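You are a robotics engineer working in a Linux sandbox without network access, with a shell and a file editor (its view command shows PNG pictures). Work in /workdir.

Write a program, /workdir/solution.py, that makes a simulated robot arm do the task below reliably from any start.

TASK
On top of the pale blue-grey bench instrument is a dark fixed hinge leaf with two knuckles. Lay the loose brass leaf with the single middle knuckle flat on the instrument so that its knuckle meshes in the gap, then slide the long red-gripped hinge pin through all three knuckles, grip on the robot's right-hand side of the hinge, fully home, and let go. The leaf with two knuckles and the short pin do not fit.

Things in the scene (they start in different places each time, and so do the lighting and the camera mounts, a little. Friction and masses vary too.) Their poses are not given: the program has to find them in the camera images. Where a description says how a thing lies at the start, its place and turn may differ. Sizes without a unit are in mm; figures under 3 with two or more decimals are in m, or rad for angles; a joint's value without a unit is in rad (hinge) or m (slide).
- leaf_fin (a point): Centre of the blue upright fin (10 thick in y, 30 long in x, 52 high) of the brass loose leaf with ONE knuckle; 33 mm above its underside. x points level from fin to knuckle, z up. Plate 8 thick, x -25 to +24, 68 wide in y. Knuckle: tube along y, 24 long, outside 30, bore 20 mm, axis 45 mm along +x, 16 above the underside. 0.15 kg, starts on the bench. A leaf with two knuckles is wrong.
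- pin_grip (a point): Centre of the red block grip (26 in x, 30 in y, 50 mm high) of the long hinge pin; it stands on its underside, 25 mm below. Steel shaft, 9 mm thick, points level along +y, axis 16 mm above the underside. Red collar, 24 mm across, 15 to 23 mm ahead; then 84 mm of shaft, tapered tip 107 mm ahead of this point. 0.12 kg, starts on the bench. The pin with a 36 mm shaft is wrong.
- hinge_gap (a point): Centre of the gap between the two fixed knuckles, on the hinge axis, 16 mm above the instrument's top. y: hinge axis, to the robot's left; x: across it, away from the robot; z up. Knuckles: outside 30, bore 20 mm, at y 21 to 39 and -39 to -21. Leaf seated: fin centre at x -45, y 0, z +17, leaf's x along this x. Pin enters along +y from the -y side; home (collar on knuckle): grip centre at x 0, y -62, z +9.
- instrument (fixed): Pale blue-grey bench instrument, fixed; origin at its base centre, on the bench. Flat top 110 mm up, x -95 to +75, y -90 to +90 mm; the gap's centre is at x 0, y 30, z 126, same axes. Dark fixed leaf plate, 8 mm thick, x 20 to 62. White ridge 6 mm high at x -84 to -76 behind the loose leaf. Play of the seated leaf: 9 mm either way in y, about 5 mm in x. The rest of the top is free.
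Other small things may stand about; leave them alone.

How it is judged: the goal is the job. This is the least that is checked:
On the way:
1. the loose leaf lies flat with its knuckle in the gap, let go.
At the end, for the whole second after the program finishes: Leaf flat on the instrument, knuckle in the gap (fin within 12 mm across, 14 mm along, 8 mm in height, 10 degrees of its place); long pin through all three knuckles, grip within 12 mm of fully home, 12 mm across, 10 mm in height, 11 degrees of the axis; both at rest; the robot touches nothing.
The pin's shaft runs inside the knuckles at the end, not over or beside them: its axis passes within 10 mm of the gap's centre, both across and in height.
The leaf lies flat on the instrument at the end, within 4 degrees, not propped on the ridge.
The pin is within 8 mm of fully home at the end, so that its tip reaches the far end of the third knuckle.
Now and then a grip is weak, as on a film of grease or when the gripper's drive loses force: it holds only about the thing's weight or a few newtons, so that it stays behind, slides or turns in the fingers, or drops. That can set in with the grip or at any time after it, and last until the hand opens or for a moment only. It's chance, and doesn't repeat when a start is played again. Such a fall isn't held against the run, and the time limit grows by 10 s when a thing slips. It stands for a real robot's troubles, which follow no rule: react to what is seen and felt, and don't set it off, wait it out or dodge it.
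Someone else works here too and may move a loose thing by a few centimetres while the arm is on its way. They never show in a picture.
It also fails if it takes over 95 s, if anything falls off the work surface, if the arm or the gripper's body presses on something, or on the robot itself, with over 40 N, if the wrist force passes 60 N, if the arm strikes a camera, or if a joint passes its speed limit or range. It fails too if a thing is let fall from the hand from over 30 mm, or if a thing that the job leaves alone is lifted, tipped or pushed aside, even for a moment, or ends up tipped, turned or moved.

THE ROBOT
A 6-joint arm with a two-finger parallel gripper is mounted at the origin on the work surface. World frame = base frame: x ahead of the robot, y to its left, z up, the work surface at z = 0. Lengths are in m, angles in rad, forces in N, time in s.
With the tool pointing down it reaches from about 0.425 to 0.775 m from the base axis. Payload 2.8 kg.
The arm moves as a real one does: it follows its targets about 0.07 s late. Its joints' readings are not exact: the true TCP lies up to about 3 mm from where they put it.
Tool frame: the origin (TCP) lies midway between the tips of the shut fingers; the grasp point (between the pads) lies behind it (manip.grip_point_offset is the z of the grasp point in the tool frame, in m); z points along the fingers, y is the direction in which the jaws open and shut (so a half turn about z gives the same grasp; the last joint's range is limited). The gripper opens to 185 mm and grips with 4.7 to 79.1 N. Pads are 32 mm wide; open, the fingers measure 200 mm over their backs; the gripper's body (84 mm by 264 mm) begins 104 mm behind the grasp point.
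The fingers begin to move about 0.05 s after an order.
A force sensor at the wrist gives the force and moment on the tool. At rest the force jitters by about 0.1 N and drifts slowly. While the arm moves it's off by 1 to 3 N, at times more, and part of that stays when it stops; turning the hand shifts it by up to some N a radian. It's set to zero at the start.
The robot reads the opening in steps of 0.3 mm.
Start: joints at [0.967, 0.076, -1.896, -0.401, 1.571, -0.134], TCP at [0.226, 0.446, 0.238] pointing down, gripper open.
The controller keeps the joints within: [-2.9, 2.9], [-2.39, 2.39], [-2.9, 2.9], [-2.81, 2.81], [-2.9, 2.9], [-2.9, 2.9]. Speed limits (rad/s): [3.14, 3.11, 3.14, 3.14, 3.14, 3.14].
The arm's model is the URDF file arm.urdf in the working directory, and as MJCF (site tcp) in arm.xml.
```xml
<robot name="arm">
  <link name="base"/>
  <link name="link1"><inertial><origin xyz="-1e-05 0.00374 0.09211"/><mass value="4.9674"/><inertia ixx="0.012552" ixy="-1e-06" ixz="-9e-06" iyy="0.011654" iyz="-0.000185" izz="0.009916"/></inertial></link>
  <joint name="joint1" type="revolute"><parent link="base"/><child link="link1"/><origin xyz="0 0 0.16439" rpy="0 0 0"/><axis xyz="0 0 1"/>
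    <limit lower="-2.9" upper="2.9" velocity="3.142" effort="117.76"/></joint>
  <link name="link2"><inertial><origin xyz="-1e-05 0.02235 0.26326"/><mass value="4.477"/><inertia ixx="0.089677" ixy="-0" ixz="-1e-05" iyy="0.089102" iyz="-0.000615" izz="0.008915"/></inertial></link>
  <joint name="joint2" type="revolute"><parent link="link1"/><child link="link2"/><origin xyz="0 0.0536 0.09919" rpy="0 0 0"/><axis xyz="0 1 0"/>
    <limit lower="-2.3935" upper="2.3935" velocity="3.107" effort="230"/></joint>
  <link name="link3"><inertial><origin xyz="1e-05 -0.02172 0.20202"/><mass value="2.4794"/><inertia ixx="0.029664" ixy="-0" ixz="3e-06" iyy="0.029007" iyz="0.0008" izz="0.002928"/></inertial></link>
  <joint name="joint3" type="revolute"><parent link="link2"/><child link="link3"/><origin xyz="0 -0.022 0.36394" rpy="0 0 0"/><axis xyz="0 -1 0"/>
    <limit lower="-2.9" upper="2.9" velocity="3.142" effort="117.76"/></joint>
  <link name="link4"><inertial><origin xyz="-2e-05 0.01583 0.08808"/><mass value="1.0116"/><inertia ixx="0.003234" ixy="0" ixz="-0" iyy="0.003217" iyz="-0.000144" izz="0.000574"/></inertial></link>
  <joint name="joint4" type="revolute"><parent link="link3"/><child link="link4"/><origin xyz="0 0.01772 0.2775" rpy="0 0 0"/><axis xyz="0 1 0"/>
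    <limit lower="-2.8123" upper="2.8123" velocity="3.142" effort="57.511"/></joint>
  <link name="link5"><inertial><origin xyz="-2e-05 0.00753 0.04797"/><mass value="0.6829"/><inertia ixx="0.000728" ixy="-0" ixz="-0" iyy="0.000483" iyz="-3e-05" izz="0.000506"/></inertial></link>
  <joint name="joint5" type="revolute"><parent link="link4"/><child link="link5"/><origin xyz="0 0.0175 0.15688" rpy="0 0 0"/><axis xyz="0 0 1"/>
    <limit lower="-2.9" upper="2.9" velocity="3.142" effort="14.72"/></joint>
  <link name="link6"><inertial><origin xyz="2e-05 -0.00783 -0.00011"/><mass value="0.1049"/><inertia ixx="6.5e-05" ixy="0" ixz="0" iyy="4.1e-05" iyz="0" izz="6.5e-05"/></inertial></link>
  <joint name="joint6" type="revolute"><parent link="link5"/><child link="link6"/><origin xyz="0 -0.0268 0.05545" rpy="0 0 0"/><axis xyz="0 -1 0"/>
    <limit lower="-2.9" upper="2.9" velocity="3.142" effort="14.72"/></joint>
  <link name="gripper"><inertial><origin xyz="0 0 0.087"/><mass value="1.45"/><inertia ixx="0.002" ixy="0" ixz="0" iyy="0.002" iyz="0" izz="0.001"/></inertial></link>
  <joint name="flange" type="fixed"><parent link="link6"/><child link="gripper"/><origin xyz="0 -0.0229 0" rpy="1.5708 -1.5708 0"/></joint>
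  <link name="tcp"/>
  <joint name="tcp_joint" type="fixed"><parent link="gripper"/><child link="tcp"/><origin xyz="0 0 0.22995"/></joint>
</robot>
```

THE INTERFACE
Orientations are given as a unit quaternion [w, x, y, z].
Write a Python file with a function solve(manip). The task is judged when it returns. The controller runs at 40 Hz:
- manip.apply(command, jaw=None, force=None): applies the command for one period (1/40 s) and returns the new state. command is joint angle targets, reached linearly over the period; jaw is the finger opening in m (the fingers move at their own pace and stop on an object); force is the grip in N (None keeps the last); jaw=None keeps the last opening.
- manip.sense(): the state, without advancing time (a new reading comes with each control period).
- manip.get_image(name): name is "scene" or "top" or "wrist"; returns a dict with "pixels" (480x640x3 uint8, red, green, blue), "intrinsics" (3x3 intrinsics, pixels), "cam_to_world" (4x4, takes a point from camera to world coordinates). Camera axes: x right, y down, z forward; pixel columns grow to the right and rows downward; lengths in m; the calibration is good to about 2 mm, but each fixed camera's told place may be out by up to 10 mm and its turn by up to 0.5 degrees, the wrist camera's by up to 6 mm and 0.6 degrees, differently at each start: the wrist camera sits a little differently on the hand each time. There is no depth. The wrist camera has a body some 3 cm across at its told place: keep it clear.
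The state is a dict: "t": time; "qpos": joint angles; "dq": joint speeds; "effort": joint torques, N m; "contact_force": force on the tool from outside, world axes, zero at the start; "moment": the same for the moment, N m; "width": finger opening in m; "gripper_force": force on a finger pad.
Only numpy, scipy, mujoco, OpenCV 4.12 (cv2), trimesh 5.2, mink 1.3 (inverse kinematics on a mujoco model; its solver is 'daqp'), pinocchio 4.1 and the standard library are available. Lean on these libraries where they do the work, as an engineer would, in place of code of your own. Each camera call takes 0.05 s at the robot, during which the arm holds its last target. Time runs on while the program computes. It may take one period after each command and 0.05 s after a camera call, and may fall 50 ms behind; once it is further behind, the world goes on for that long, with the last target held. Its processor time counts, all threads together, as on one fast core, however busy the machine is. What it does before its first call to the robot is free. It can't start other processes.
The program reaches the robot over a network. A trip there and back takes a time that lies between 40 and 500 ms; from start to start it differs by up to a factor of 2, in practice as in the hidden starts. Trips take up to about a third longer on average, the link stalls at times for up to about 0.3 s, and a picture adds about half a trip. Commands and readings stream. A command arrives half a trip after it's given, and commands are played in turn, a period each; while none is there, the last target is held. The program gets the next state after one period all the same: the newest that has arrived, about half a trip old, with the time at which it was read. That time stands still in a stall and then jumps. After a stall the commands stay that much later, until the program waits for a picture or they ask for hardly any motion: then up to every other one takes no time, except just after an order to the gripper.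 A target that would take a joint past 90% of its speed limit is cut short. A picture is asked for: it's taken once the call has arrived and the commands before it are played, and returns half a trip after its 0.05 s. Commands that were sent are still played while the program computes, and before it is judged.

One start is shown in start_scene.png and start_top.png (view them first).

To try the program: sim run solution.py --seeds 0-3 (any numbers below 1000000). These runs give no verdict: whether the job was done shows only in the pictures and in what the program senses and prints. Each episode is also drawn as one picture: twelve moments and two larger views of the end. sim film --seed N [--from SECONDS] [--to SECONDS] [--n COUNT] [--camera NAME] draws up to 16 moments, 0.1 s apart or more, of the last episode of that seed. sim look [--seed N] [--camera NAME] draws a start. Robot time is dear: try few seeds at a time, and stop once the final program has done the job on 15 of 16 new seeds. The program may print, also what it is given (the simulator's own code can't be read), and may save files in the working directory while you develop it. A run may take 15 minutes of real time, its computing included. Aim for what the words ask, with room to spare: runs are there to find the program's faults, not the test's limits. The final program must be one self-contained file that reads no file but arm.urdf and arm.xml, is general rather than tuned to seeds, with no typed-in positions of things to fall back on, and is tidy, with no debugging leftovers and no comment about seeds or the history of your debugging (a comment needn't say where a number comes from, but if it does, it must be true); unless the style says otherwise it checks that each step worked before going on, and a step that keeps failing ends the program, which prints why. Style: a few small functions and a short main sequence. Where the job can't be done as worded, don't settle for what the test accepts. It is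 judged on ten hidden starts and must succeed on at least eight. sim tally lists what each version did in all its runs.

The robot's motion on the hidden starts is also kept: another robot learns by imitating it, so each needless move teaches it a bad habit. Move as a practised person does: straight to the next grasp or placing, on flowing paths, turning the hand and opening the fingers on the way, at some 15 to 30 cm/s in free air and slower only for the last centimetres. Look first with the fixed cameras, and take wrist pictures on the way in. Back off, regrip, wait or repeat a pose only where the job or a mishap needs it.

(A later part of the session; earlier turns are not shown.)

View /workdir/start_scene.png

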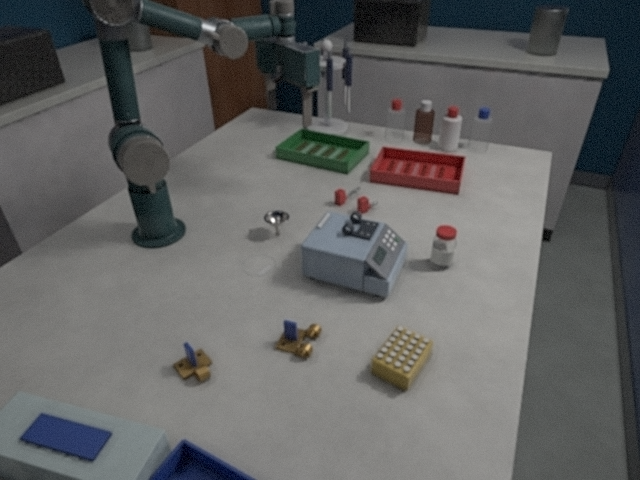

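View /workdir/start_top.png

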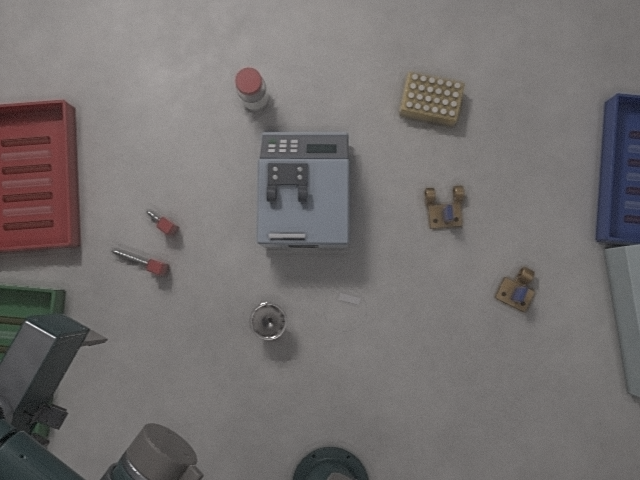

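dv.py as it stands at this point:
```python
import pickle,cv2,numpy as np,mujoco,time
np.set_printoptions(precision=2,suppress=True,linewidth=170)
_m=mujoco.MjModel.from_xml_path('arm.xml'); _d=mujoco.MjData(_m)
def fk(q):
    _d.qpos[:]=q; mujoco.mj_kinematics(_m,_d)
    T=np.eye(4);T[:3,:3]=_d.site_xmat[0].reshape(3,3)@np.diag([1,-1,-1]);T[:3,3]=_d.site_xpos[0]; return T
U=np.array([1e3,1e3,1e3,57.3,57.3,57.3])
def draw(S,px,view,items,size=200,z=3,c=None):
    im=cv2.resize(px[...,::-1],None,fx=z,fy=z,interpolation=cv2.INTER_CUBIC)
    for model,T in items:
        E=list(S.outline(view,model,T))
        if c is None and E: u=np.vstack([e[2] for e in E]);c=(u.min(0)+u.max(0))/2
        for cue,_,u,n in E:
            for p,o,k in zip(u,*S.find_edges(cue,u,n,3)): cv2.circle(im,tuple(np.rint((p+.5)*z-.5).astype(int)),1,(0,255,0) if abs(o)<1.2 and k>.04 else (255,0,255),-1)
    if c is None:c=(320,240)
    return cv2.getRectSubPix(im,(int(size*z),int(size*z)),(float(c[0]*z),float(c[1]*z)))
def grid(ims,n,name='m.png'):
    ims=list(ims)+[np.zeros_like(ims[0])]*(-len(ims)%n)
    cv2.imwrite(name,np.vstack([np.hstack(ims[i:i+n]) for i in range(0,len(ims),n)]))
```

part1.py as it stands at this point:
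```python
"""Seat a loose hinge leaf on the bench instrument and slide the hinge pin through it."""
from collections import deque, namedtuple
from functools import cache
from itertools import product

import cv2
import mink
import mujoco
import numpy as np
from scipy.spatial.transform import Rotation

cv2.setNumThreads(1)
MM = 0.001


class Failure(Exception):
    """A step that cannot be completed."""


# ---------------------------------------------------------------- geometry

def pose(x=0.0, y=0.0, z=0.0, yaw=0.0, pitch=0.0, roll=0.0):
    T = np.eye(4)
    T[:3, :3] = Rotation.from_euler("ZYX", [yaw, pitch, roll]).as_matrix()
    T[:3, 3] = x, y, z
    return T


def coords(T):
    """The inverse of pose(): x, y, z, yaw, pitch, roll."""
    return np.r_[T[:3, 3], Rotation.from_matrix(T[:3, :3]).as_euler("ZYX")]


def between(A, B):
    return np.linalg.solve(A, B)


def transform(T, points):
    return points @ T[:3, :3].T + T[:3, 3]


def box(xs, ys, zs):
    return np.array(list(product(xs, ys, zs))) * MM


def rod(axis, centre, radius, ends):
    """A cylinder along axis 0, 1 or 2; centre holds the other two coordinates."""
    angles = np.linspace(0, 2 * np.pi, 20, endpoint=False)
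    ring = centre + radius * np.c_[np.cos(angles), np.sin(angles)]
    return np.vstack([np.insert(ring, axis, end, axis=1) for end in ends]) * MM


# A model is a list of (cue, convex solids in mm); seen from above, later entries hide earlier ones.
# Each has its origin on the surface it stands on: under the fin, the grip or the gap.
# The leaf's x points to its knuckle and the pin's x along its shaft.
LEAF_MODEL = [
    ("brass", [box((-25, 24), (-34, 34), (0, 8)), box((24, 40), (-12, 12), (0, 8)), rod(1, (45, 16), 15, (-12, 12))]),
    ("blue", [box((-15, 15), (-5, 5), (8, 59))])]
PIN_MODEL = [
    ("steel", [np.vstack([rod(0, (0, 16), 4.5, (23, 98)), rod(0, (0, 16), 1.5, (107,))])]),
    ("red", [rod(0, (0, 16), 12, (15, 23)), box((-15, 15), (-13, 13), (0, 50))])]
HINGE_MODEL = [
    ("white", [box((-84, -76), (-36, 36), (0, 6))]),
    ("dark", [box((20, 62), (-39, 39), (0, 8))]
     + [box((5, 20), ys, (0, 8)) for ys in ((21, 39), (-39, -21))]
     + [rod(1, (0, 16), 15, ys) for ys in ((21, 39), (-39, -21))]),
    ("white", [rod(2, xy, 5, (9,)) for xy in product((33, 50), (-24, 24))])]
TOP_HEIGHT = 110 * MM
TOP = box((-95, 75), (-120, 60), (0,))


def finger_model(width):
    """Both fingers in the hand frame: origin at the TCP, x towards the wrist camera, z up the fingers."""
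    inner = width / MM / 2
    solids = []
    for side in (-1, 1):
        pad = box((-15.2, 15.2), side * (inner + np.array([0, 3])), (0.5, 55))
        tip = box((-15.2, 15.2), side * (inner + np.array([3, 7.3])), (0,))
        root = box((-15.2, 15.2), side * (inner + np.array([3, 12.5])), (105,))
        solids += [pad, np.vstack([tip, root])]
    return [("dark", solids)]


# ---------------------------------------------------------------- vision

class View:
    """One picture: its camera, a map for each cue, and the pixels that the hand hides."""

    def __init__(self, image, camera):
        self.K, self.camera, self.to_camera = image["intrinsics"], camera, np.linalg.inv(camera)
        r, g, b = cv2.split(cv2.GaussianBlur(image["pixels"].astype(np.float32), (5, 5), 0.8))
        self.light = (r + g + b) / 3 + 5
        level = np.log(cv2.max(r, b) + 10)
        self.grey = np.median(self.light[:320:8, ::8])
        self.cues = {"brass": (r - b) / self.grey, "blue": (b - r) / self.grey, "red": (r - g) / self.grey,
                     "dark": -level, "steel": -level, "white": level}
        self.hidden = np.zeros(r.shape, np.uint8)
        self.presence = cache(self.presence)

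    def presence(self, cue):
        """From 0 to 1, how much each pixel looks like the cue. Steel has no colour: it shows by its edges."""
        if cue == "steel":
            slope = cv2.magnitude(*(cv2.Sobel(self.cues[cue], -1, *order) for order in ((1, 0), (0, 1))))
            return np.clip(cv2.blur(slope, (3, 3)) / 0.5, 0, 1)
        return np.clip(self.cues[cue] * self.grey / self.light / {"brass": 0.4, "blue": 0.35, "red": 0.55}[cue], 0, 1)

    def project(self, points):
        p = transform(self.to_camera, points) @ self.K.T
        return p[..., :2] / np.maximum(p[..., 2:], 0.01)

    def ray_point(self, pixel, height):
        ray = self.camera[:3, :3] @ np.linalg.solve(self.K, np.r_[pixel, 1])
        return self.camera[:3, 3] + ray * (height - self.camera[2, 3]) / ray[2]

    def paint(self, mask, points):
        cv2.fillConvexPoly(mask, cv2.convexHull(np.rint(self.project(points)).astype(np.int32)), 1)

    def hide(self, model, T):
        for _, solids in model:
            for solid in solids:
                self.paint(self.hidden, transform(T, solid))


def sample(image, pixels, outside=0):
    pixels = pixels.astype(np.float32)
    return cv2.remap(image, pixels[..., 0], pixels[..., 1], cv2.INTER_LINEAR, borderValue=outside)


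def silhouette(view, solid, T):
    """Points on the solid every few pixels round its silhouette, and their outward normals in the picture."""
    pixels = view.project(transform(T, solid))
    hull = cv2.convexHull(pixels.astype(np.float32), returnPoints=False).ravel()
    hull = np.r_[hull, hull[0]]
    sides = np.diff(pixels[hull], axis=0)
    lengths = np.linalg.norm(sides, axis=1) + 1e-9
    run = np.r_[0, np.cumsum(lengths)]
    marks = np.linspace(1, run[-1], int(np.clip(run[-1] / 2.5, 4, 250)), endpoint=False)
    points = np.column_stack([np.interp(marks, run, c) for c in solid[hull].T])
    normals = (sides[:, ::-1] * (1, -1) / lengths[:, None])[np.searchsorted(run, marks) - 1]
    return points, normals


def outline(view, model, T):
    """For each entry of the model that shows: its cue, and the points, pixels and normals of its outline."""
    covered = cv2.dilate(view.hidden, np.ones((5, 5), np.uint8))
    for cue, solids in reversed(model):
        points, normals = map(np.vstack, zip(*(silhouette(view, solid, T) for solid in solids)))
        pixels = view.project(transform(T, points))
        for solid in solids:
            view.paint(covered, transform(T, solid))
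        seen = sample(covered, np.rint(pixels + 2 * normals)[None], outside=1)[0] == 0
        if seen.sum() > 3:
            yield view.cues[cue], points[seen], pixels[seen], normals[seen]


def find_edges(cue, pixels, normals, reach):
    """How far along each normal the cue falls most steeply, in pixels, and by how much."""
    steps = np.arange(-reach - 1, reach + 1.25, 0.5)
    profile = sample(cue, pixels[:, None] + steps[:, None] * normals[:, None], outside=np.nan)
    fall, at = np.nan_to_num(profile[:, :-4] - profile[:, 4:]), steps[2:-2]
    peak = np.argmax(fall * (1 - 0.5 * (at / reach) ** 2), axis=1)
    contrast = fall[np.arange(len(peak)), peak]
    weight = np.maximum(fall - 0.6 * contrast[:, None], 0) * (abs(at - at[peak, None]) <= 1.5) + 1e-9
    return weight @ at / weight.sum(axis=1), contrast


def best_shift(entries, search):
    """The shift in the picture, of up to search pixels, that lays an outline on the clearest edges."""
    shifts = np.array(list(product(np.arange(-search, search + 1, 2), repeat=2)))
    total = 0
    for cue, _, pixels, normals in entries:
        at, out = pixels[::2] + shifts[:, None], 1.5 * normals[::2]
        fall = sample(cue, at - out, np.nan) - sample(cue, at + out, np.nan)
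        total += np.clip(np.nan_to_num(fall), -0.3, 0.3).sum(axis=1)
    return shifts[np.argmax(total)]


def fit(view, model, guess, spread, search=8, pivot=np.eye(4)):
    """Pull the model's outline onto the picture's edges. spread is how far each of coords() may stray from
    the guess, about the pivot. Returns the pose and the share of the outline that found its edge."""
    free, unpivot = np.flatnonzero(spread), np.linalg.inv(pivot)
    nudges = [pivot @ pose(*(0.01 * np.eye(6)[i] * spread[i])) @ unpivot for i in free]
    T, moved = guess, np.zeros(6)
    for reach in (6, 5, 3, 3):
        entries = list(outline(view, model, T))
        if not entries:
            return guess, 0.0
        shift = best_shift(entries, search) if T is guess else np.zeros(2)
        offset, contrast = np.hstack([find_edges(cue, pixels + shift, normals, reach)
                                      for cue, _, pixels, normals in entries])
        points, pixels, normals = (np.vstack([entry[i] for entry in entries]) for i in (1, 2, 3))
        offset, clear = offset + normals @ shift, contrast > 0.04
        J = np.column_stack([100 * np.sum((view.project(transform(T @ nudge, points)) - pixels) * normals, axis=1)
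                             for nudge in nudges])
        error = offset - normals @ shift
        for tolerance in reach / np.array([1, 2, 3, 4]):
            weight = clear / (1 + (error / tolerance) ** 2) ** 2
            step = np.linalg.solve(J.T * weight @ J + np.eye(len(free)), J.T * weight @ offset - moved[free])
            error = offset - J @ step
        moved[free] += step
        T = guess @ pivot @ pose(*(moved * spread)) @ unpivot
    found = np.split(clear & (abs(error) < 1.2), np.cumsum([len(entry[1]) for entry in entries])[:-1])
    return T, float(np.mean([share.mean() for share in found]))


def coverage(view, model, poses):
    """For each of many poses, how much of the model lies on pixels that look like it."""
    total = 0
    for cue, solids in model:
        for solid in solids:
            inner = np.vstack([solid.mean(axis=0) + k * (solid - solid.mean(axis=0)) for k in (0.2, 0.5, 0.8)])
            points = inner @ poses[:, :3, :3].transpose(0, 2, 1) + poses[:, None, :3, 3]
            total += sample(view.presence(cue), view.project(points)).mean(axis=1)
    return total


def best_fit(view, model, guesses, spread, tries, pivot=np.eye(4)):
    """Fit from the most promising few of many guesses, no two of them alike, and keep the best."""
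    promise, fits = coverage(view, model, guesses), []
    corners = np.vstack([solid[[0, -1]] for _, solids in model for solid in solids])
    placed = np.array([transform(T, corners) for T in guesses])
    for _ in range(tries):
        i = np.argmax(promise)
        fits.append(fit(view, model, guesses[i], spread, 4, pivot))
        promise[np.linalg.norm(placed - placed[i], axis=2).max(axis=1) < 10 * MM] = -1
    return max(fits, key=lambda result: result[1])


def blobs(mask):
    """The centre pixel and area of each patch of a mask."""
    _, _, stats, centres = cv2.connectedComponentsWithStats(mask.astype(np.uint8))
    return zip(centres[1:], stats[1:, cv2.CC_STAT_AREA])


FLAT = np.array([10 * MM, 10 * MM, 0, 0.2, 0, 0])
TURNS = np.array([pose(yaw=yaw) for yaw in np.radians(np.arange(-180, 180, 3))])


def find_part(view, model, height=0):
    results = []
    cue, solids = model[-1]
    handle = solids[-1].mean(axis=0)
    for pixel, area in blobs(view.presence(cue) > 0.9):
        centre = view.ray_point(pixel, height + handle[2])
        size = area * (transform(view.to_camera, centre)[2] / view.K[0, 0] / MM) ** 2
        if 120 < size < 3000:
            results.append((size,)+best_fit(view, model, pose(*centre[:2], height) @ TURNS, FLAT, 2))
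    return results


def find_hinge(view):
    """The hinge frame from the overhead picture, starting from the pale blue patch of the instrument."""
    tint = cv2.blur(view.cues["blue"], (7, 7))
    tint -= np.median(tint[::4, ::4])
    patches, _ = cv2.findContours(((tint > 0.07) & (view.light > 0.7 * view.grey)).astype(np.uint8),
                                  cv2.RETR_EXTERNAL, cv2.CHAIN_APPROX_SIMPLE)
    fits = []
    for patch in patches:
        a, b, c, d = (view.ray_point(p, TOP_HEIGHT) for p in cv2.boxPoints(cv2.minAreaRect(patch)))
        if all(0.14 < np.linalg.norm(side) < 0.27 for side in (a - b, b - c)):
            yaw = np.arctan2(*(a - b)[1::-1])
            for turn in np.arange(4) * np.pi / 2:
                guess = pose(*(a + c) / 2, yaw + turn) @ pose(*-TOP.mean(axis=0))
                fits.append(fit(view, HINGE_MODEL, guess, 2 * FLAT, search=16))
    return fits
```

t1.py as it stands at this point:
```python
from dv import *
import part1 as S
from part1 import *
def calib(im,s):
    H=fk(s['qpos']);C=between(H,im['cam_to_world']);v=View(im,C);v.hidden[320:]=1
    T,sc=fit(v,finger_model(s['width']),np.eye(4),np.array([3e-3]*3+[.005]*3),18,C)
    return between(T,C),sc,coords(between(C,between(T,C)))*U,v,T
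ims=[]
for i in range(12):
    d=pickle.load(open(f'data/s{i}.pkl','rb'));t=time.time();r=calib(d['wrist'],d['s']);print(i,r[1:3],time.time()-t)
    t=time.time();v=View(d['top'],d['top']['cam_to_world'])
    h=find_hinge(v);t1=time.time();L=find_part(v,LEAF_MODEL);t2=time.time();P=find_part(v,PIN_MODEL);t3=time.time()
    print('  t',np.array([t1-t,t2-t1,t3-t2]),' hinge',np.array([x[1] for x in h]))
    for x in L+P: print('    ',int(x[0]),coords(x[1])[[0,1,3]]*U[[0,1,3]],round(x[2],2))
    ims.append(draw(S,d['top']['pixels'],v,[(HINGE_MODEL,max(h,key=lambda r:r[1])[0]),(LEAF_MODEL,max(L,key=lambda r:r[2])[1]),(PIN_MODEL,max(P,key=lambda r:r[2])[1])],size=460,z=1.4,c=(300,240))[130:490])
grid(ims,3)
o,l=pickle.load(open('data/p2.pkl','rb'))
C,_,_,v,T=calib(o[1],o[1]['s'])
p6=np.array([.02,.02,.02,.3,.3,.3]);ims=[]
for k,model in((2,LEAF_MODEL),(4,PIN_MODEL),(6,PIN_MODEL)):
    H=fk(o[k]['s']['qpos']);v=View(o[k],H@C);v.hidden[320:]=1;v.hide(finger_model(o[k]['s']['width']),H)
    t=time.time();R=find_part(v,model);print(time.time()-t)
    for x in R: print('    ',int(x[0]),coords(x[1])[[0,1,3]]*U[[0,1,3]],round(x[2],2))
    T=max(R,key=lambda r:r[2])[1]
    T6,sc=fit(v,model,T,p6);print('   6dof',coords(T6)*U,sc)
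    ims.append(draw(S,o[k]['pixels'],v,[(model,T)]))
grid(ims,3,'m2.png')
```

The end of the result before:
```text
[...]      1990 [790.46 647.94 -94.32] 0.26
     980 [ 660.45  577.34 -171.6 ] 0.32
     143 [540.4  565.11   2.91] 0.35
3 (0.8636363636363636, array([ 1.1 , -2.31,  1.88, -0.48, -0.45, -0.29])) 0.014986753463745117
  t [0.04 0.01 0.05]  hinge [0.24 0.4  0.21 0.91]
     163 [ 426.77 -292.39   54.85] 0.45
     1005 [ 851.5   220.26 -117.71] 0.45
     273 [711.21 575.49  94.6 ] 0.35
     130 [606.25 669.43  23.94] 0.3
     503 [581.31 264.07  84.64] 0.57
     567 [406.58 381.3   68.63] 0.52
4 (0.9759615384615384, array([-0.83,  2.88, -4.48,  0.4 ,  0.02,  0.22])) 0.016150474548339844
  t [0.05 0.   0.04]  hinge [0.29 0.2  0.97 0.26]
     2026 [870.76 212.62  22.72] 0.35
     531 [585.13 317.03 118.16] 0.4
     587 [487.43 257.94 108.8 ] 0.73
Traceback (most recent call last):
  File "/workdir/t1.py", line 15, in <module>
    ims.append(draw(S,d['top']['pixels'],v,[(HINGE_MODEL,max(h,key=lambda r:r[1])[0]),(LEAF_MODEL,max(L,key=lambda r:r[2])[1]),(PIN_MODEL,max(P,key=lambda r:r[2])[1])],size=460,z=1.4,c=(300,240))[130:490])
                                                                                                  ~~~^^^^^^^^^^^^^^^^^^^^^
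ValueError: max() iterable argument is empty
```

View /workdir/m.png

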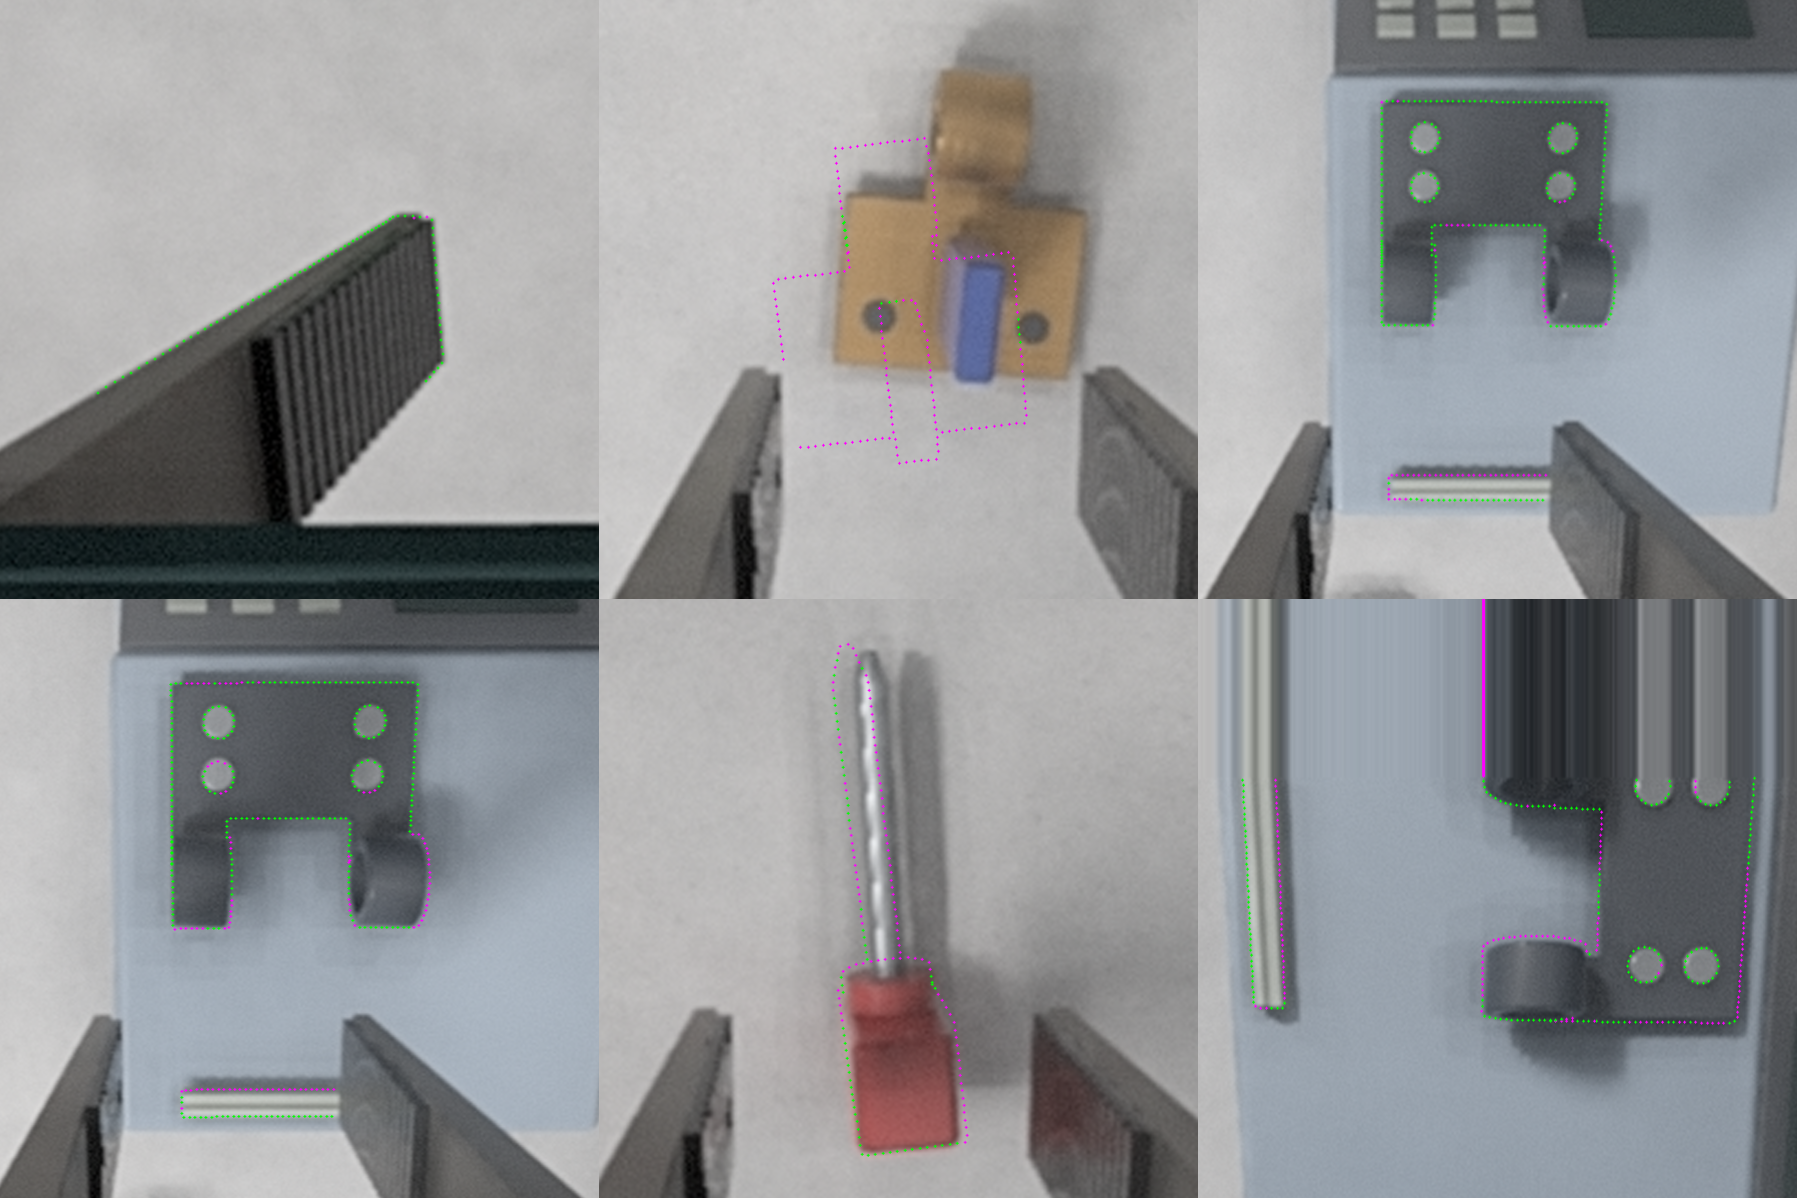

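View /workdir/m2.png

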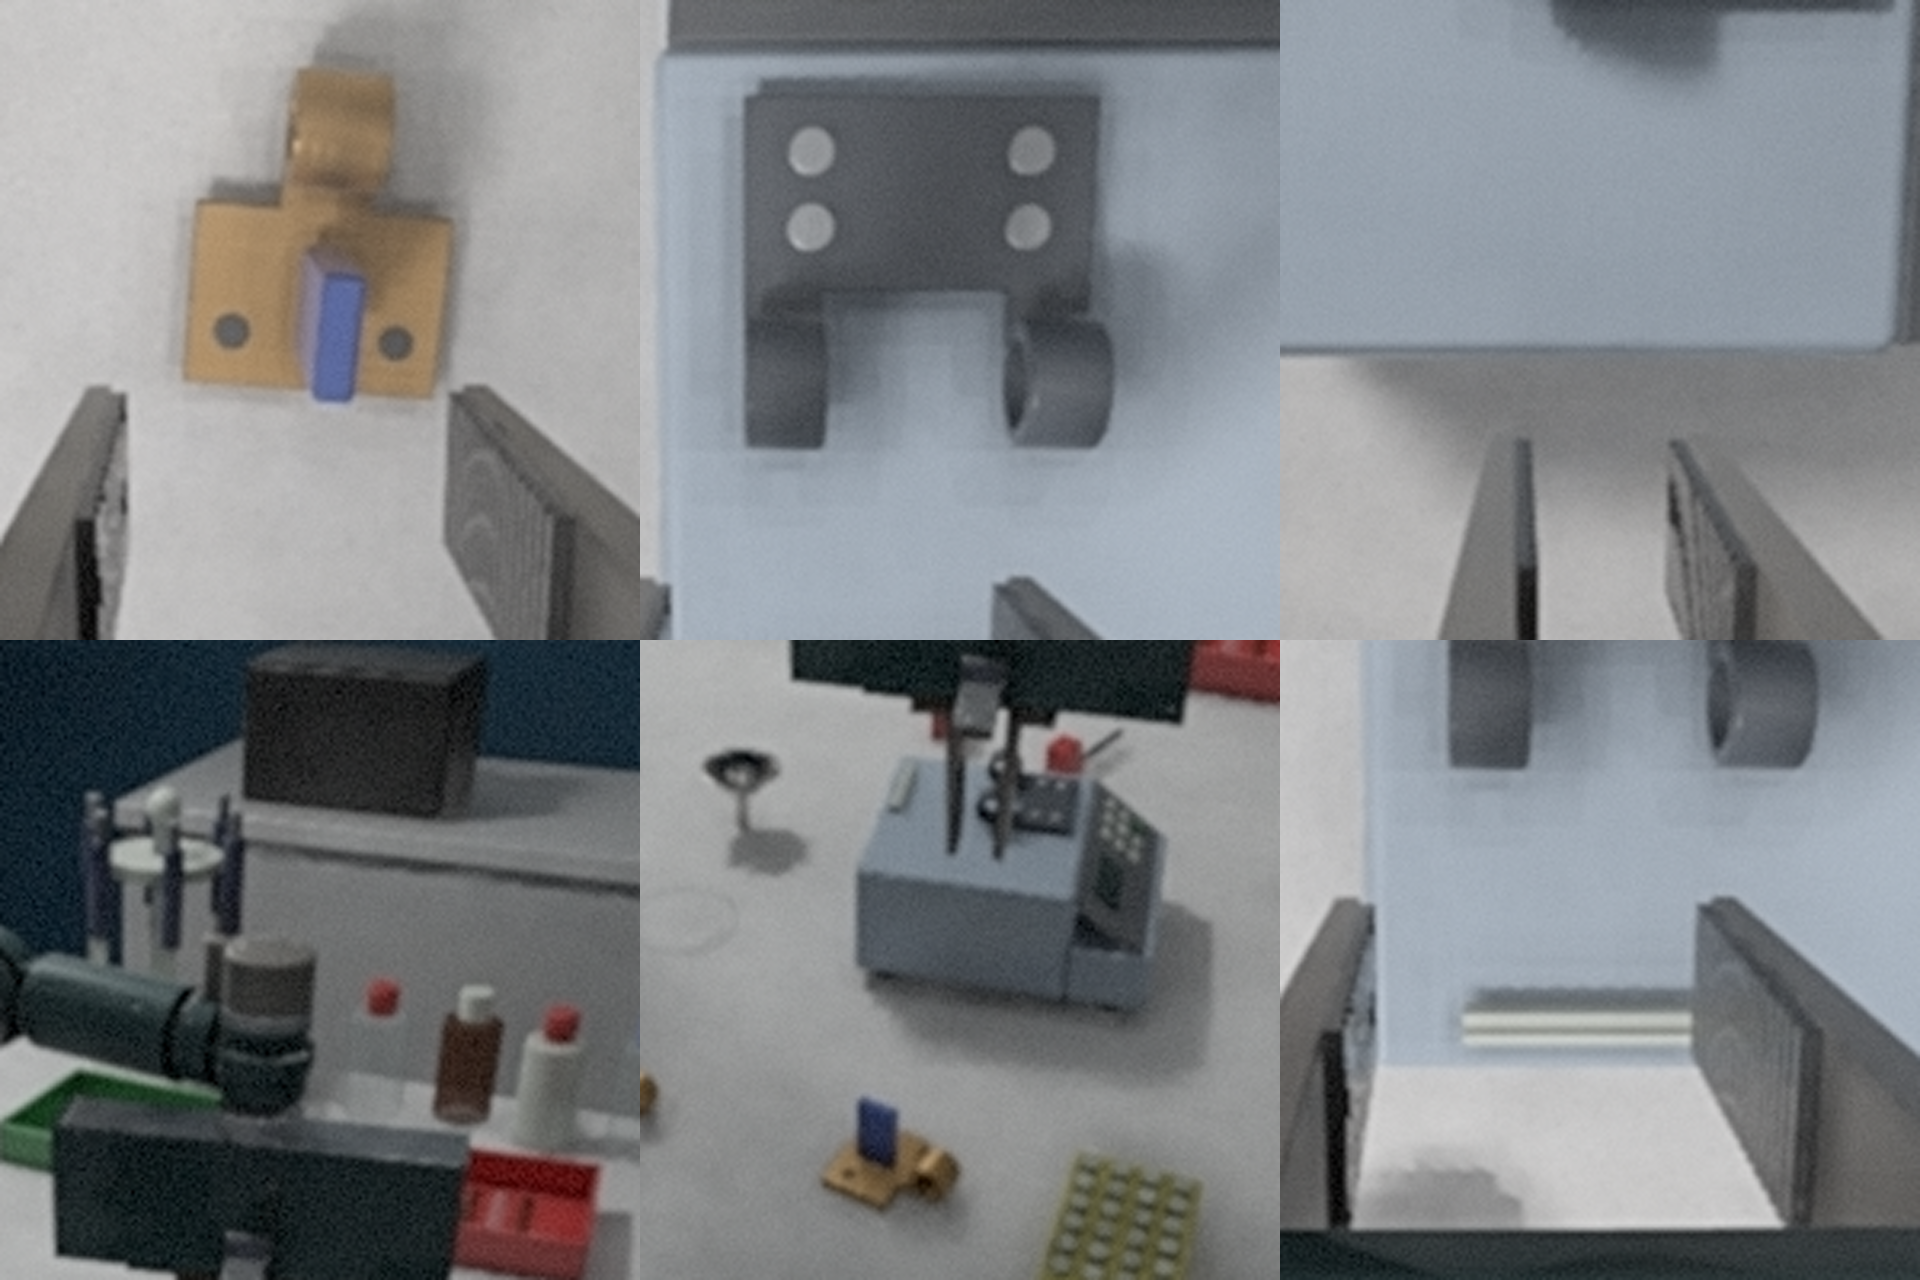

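```bash
cd /workdir; python3 - <<'E'
s=open('part1.py').read()
a=s.index('def find_part');b=s.index('def find_hinge')
s=s[:a]+'''def find_part(view, model, height=0):
    results = []
    cue, mid = ("brass", np.array([10, 0, 8]) * MM) if model is LEAF_MODEL else ("red", np.array([2, 0, 25]) * MM)
    for pixel, area in blobs(view.presence(cue) > 0.55):
        centre = view.ray_point(pixel, height + mid[2])
        size = area * (transform(view.to_camera, centre)[2] / view.K[0, 0] / MM) ** 2
        if 500 < size < 6000:
            T, score = best_fit(view, model, pose(*centre) @ TURNS @ pose(*-mid), FLAT, 2)
            far = coverage(view, [("steel", [rod(0, (0, 16), 4.5, (x, x + 8)) for x in (70, 80, 90)])], T[None])[0] / 3
            results.append((size, T, score, far))
    return results


'''+s[b:]
open('part1.py','w').write(s)
s=open('t1.py').read()
s=s.replace("round(x[2],2))","round(x[2],2),round(x[3],2))")
open('t1.py','w').write(s)
E
python3 t1.py
```

```text
0 (0.8783068783068783, array([-2.61, -3.21,  0.48,  0.4 ,  0.17,  0.14])) 0.014812231063842773
  t [0.04 0.07 0.04]  hinge [0.2  0.19 0.95 0.25]
     2906 [ 879.74  300.3  -177.14] 0.15 0.31
     3514 [ 602.66 -308.7    11.62] 0.97 0.13
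     1283 [ 595.68  368.94 -105.75] 0.22 0.47
     4530 [ 426.62 -263.27   47.43] 0.33 0.1
     1215 [ 445.66  341.47 -111.99] 0.14 0.16
     2580 [ 867.29  307.63 -111.3 ] 0.47 0.59
     992 [581.93 327.65  73.39] 0.57 0.08
     972 [427.01 317.08 102.9 ] 0.72 1.0
1 (0.9796954314720813, array([ 3.09, -2.07, -0.02,  0.22,  0.07,  0.2 ])) 0.012912511825561523
  t [0.04 0.06 0.03]  hinge [0.27 0.25 0.24 0.93]
     2802 [ 883.02  264.15 -175.95] 0.14 0.48
     3348 [ 611.38 -193.49   -5.8 ] 0.97 0.3
     1151 [558.05 338.86  45.27] 0.13 0.51
     3838 [ 387.72 -248.24   53.46] 0.51 0.19
     1170 [456.21 396.47 106.61] 0.23 0.09
     2527 [875.84 263.52 -27.13] 0.44 0.36
     928 [576.98 333.29  70.71] 0.71 1.0
     920 [436.54 376.62  99.02] 0.49 0.11
2 (0.9788359788359788, array([-1.7 , -3.81, -1.98, -0.36, -0.16,  0.08])) 0.013077735900878906
  t [0.04 0.06 0.06]  hinge [0.33 0.25 0.92 0.26]
     2658 [ 893.29  204.27 -165.64] 0.12 0.71
     3565 [ 613.96 -189.74  -23.43] 0.99 0.1
     1035 [ 614.8   397.88 -112.49] 0.22 0.61
     1017 [ 554.57  395.33 -119.2 ] 0.14 0.57
     4089 [ 402.88 -256.07   20.65] 0.35 0.25
     2421 [878.55 214.87 -95.31] 0.45 0.55
     1290 [649.4  650.11 -72.41] 0.13 0.72
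     851 [595.39 359.67  79.26] 0.47 0.12
     1506 [577.78 642.98 -53.92] 0.15 0.55
     1476 [524.42 645.61 -68.44] 0.13 0.58
     777 [528.42 373.35 114.64] 0.56 1.0
3 (0.8636363636363636, array([ 1.1 , -2.31,  1.88, -0.48, -0.45, -0.29])) 0.014949321746826172
  t [0.04 0.06 0.03]  hinge [0.24 0.4  0.21 0.91]
     2642 [ 854.17  225.25 -131.69] 0.14 0.33
     3522 [ 584.4  -250.32  -17.57] 0.95 0.11
     1190 [581.03 231.3   80.19] 0.28 0.99
     4112 [ 426.94 -293.03   55.77] 0.45 0.21
     1232 [387.1  392.42  70.13] 0.24 0.07
     2341 [ 849.2   223.36 -114.25] 0.48 0.9
     904 [581.09 264.62  84.43] 0.61 0.99
     991 [406.87 381.16  69.59] 0.52 0.09
4 (0.9759615384615384, array([-0.83,  2.88, -4.48,  0.4 ,  0.02,  0.22])) 0.01396799087524414
  t [0.04 0.06 0.03]  hinge [0.29 0.2  0.97 0.26]
     2799 [ 874.82  218.9  -179.24] 0.15 0.4
     3622 [ 571.36 -366.92  122.61] 0.41 0.09
     1315 [571.2  324.43  57.02] 0.14 0.08
     1170 [466.95 256.92  81.26] 0.14 0.34
     4271 [ 459.66 -288.01  161.4 ] 0.36 0.46
     2518 [ 867.15  231.42 -172.27] 0.35 0.21
     1090 [586.63 315.86 105.71] 0.44 0.13
     958 [486.8  257.86 108.33] 0.76 1.0
5 (0.9766355140186916, array([-1.95,  4.81, -1.3 , -0.2 , -0.12,  0.01])) 0.011439085006713867
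  t [0.04 0.06 0.04]  hinge [0.36 0.29 0.94 0.24]
     2744 [ 908.68  165.69 -175.14] 0.12 0.4
     3970 [ 581.77 -288.81  110.83] 0.4 0.11
     1125 [541.9  237.22  91.85] 0.25 0.99
     1109 [438.44 431.33 -95.18] 0.23 0.72
     3505 [ 328.48 -330.24  -23.26] 0.97 0.15
     2462 [894.72 176.99 -64.65] 0.33 0.48
     931 [538.82 268.66  83.45] 0.63 1.0
     897 [434.23 388.32  81.08] 0.55 0.08
6 (0.9744897959183674, array([-2.48, -1.  ,  3.72,  0.21,  0.01,  0.21])) 0.011875152587890625
  t [0.04 0.07 0.03]  hinge [0.21 0.17 0.95 0.24]
     2720 [ 817.59  232.77 -137.73] 0.14 0.25
     564 [ 679.68 -371.51 -165.69] 0.2 0.11
     2126 [ 628.66 -343.31   56.6 ] 0.47 0.37
     1013 [ 618.64  368.28 -118.  ] 0.19 0.31
     1002 [513.79 333.54  69.23] 0.22 0.28
     3277 [ 456.85 -170.05   -8.3 ] 0.98 0.34
     2418 [ 815.55  233.55 -169.61] 0.31 0.18
     778 [596.05 332.88 109.56] 0.35 0.88
     787 [529.23 323.88  66.39] 0.73 0.75
7 (0.9207920792079208, array([ 0.57,  0.6 ,  1.22,  0.25, -0.05,  0.41])) 0.010703325271606445
  t [0.04 0.06 0.03]  hinge [0.25 0.18 0.94 0.27]
     2586 [ 864.36  248.78 -164.44] 0.13 0.45
     1166 [ 598.43  371.65 -121.32] 0.21 0.31
     3323 [ 530.89 -320.35   17.15] 0.9 0.14
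     1253 [479.02 255.39  80.95] 0.13 0.16
     4165 [ 410.6  -269.38   62.93] 0.36 0.08
     2244 [ 855.62  255.01 -176.34] 0.37 0.83
     932 [575.12 335.35  66.22] 0.49 0.12
     1006 [494.82 258.03 113.12] 0.52 1.0
8 (0.98, array([ 1.02, -1.29,  0.69, -0.4 , -0.14,  0.21])) 0.014275074005126953
  t [0.04 0.06 0.03]  hinge [0.12 0.22 0.17 0.93]
     2913 [ 832.35  190.21 -174.21] 0.13 0.32
     4162 [ 608.06 -291.42   43.33] 0.4 0.64
     1354 [595.61 334.95  60.31] 0.19 0.11
     1172 [545.96 257.06  88.66] 0.24 0.97
     3699 [ 433.67 -243.75   -6.24] 0.95 0.23
     2559 [ 819.58  202.27 -129.59] 0.38 0.37
     977 [ 614.35  330.85 -137.2 ] 0.39 0.74
     931 [529.06 264.3   74.81] 0.75 1.0
9 (0.9850746268656716, array([-3.16, -0.97,  1.31, -0.03, -0.1 , -0.27])) 0.013913154602050781
  t [0.04 0.06 0.03]  hinge [0.32 0.25 0.25 0.91]
     2767 [ 855.17  289.73 -146.77] 0.13 0.61
     4398 [ 568.46 -316.07   26.4 ] 0.35 0.19
     1280 [649.3  352.26  78.9 ] 0.23 0.06
     1179 [ 571.22  326.29 -107.46] 0.22 0.48
     3731 [ 370.75 -365.64   21.08] 0.86 0.15
     2436 [ 839.07  297.53 -110.49] 0.48 0.56
     949 [624.36 352.68  82.09] 0.51 0.08
     891 [558.74 284.8   79.13] 0.72 1.0
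10 (0.9794871794871794, array([ 2.74, -2.52, -3.81,  0.25,  0.14,  0.05])) 0.01359415054321289
  t [0.04 0.06 0.03]  hinge [0.25 0.19 0.94 0.27]
     2768 [857.1  196.9  175.19] 0.13 0.19
     1018 [ 600.79  362.61 -104.3 ] 0.17 0.22
     3567 [ 500.36 -347.48   17.04] 0.97 0.17
     4387 [ 370.32 -281.91   21.67] 0.44 0.33
     1046 [ 411.48  441.48 -103.24] 0.18 0.26
     2424 [851.14 194.43 -26.83] 0.45 0.3
     734 [588.51 321.45  73.07] 0.49 0.1
     717 [405.   397.37  69.77] 0.61 0.95
11 (0.9837837837837838, array([-2.34, -3.6 , -3.09, -0.19, -0.29,  0.18])) 0.010515928268432617
  t [0.04 0.07 0.03]  hinge [0.25 0.19 0.93 0.11]
     2767 [ 844.15  204.55 -135.76] 0.13 0.31
     1440 [626.17 353.71  72.17] 0.16 0.09
     3998 [ 563.32 -323.9    56.61] 0.46 0.31
     3560 [ 380.42 -349.51  -18.46] 0.93 0.29
     1172 [374.39 427.65  88.82] 0.24 0.64
     668 [ 323.52  708.33 -103.35] 0.29 0.24
     2429 [842.55 205.12   1.91] 0.35 0.38
     1133 [609.72 357.05 109.63] 0.58 0.12
     932 [392.27 422.61  95.75] 0.69 0.78
0.026853561401367188
     3873 [ 779.56 -242.02  106.79] 0.24 0.12
     3442 [ 620.15 -208.09   -4.6 ] 0.79 0.16
   6dof [ 619.59 -208.9    -5.18   -4.82    0.53   -0.85] 0.9323943661971832
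0.024860382080078125
     1249 [583.17 319.56  72.82] 0.67 0.81
     1472 [448.3  362.14 109.03] 0.41 0.04
   6dof [583.2  328.74 -14.3   72.56  -2.73   1.76] 0.8076923076923077
0.03469419479370117
     1676 [503.64 547.8  -10.35] 0.32 0.05
     1126 [583.06 323.69  72.79] 0.7 0.98
     1649 [ 446.43  368.83 -137.83] 0.43 0.71
   6dof [581.95 317.41  -6.25  72.67   7.57  -1.87] 0.8282892640968461
```

View /workdir/m2.png

```bash
cd /workdir; cat > t2.py <<'E'
from dv import *
ims=[]
for i in range(12):
    d=pickle.load(open(f'data/s{i}.pkl','rb'))
    ims.append(cv2.convertScaleAbs(cv2.resize(d['top']['pixels'][175:325,70:230,::-1],None,fx=3,fy=3,interpolation=cv2.INTER_CUBIC),alpha=2,beta=-80))
grid(ims,4,'m3.png')
E
python3 t2.py
```

View /workdir/m3.png

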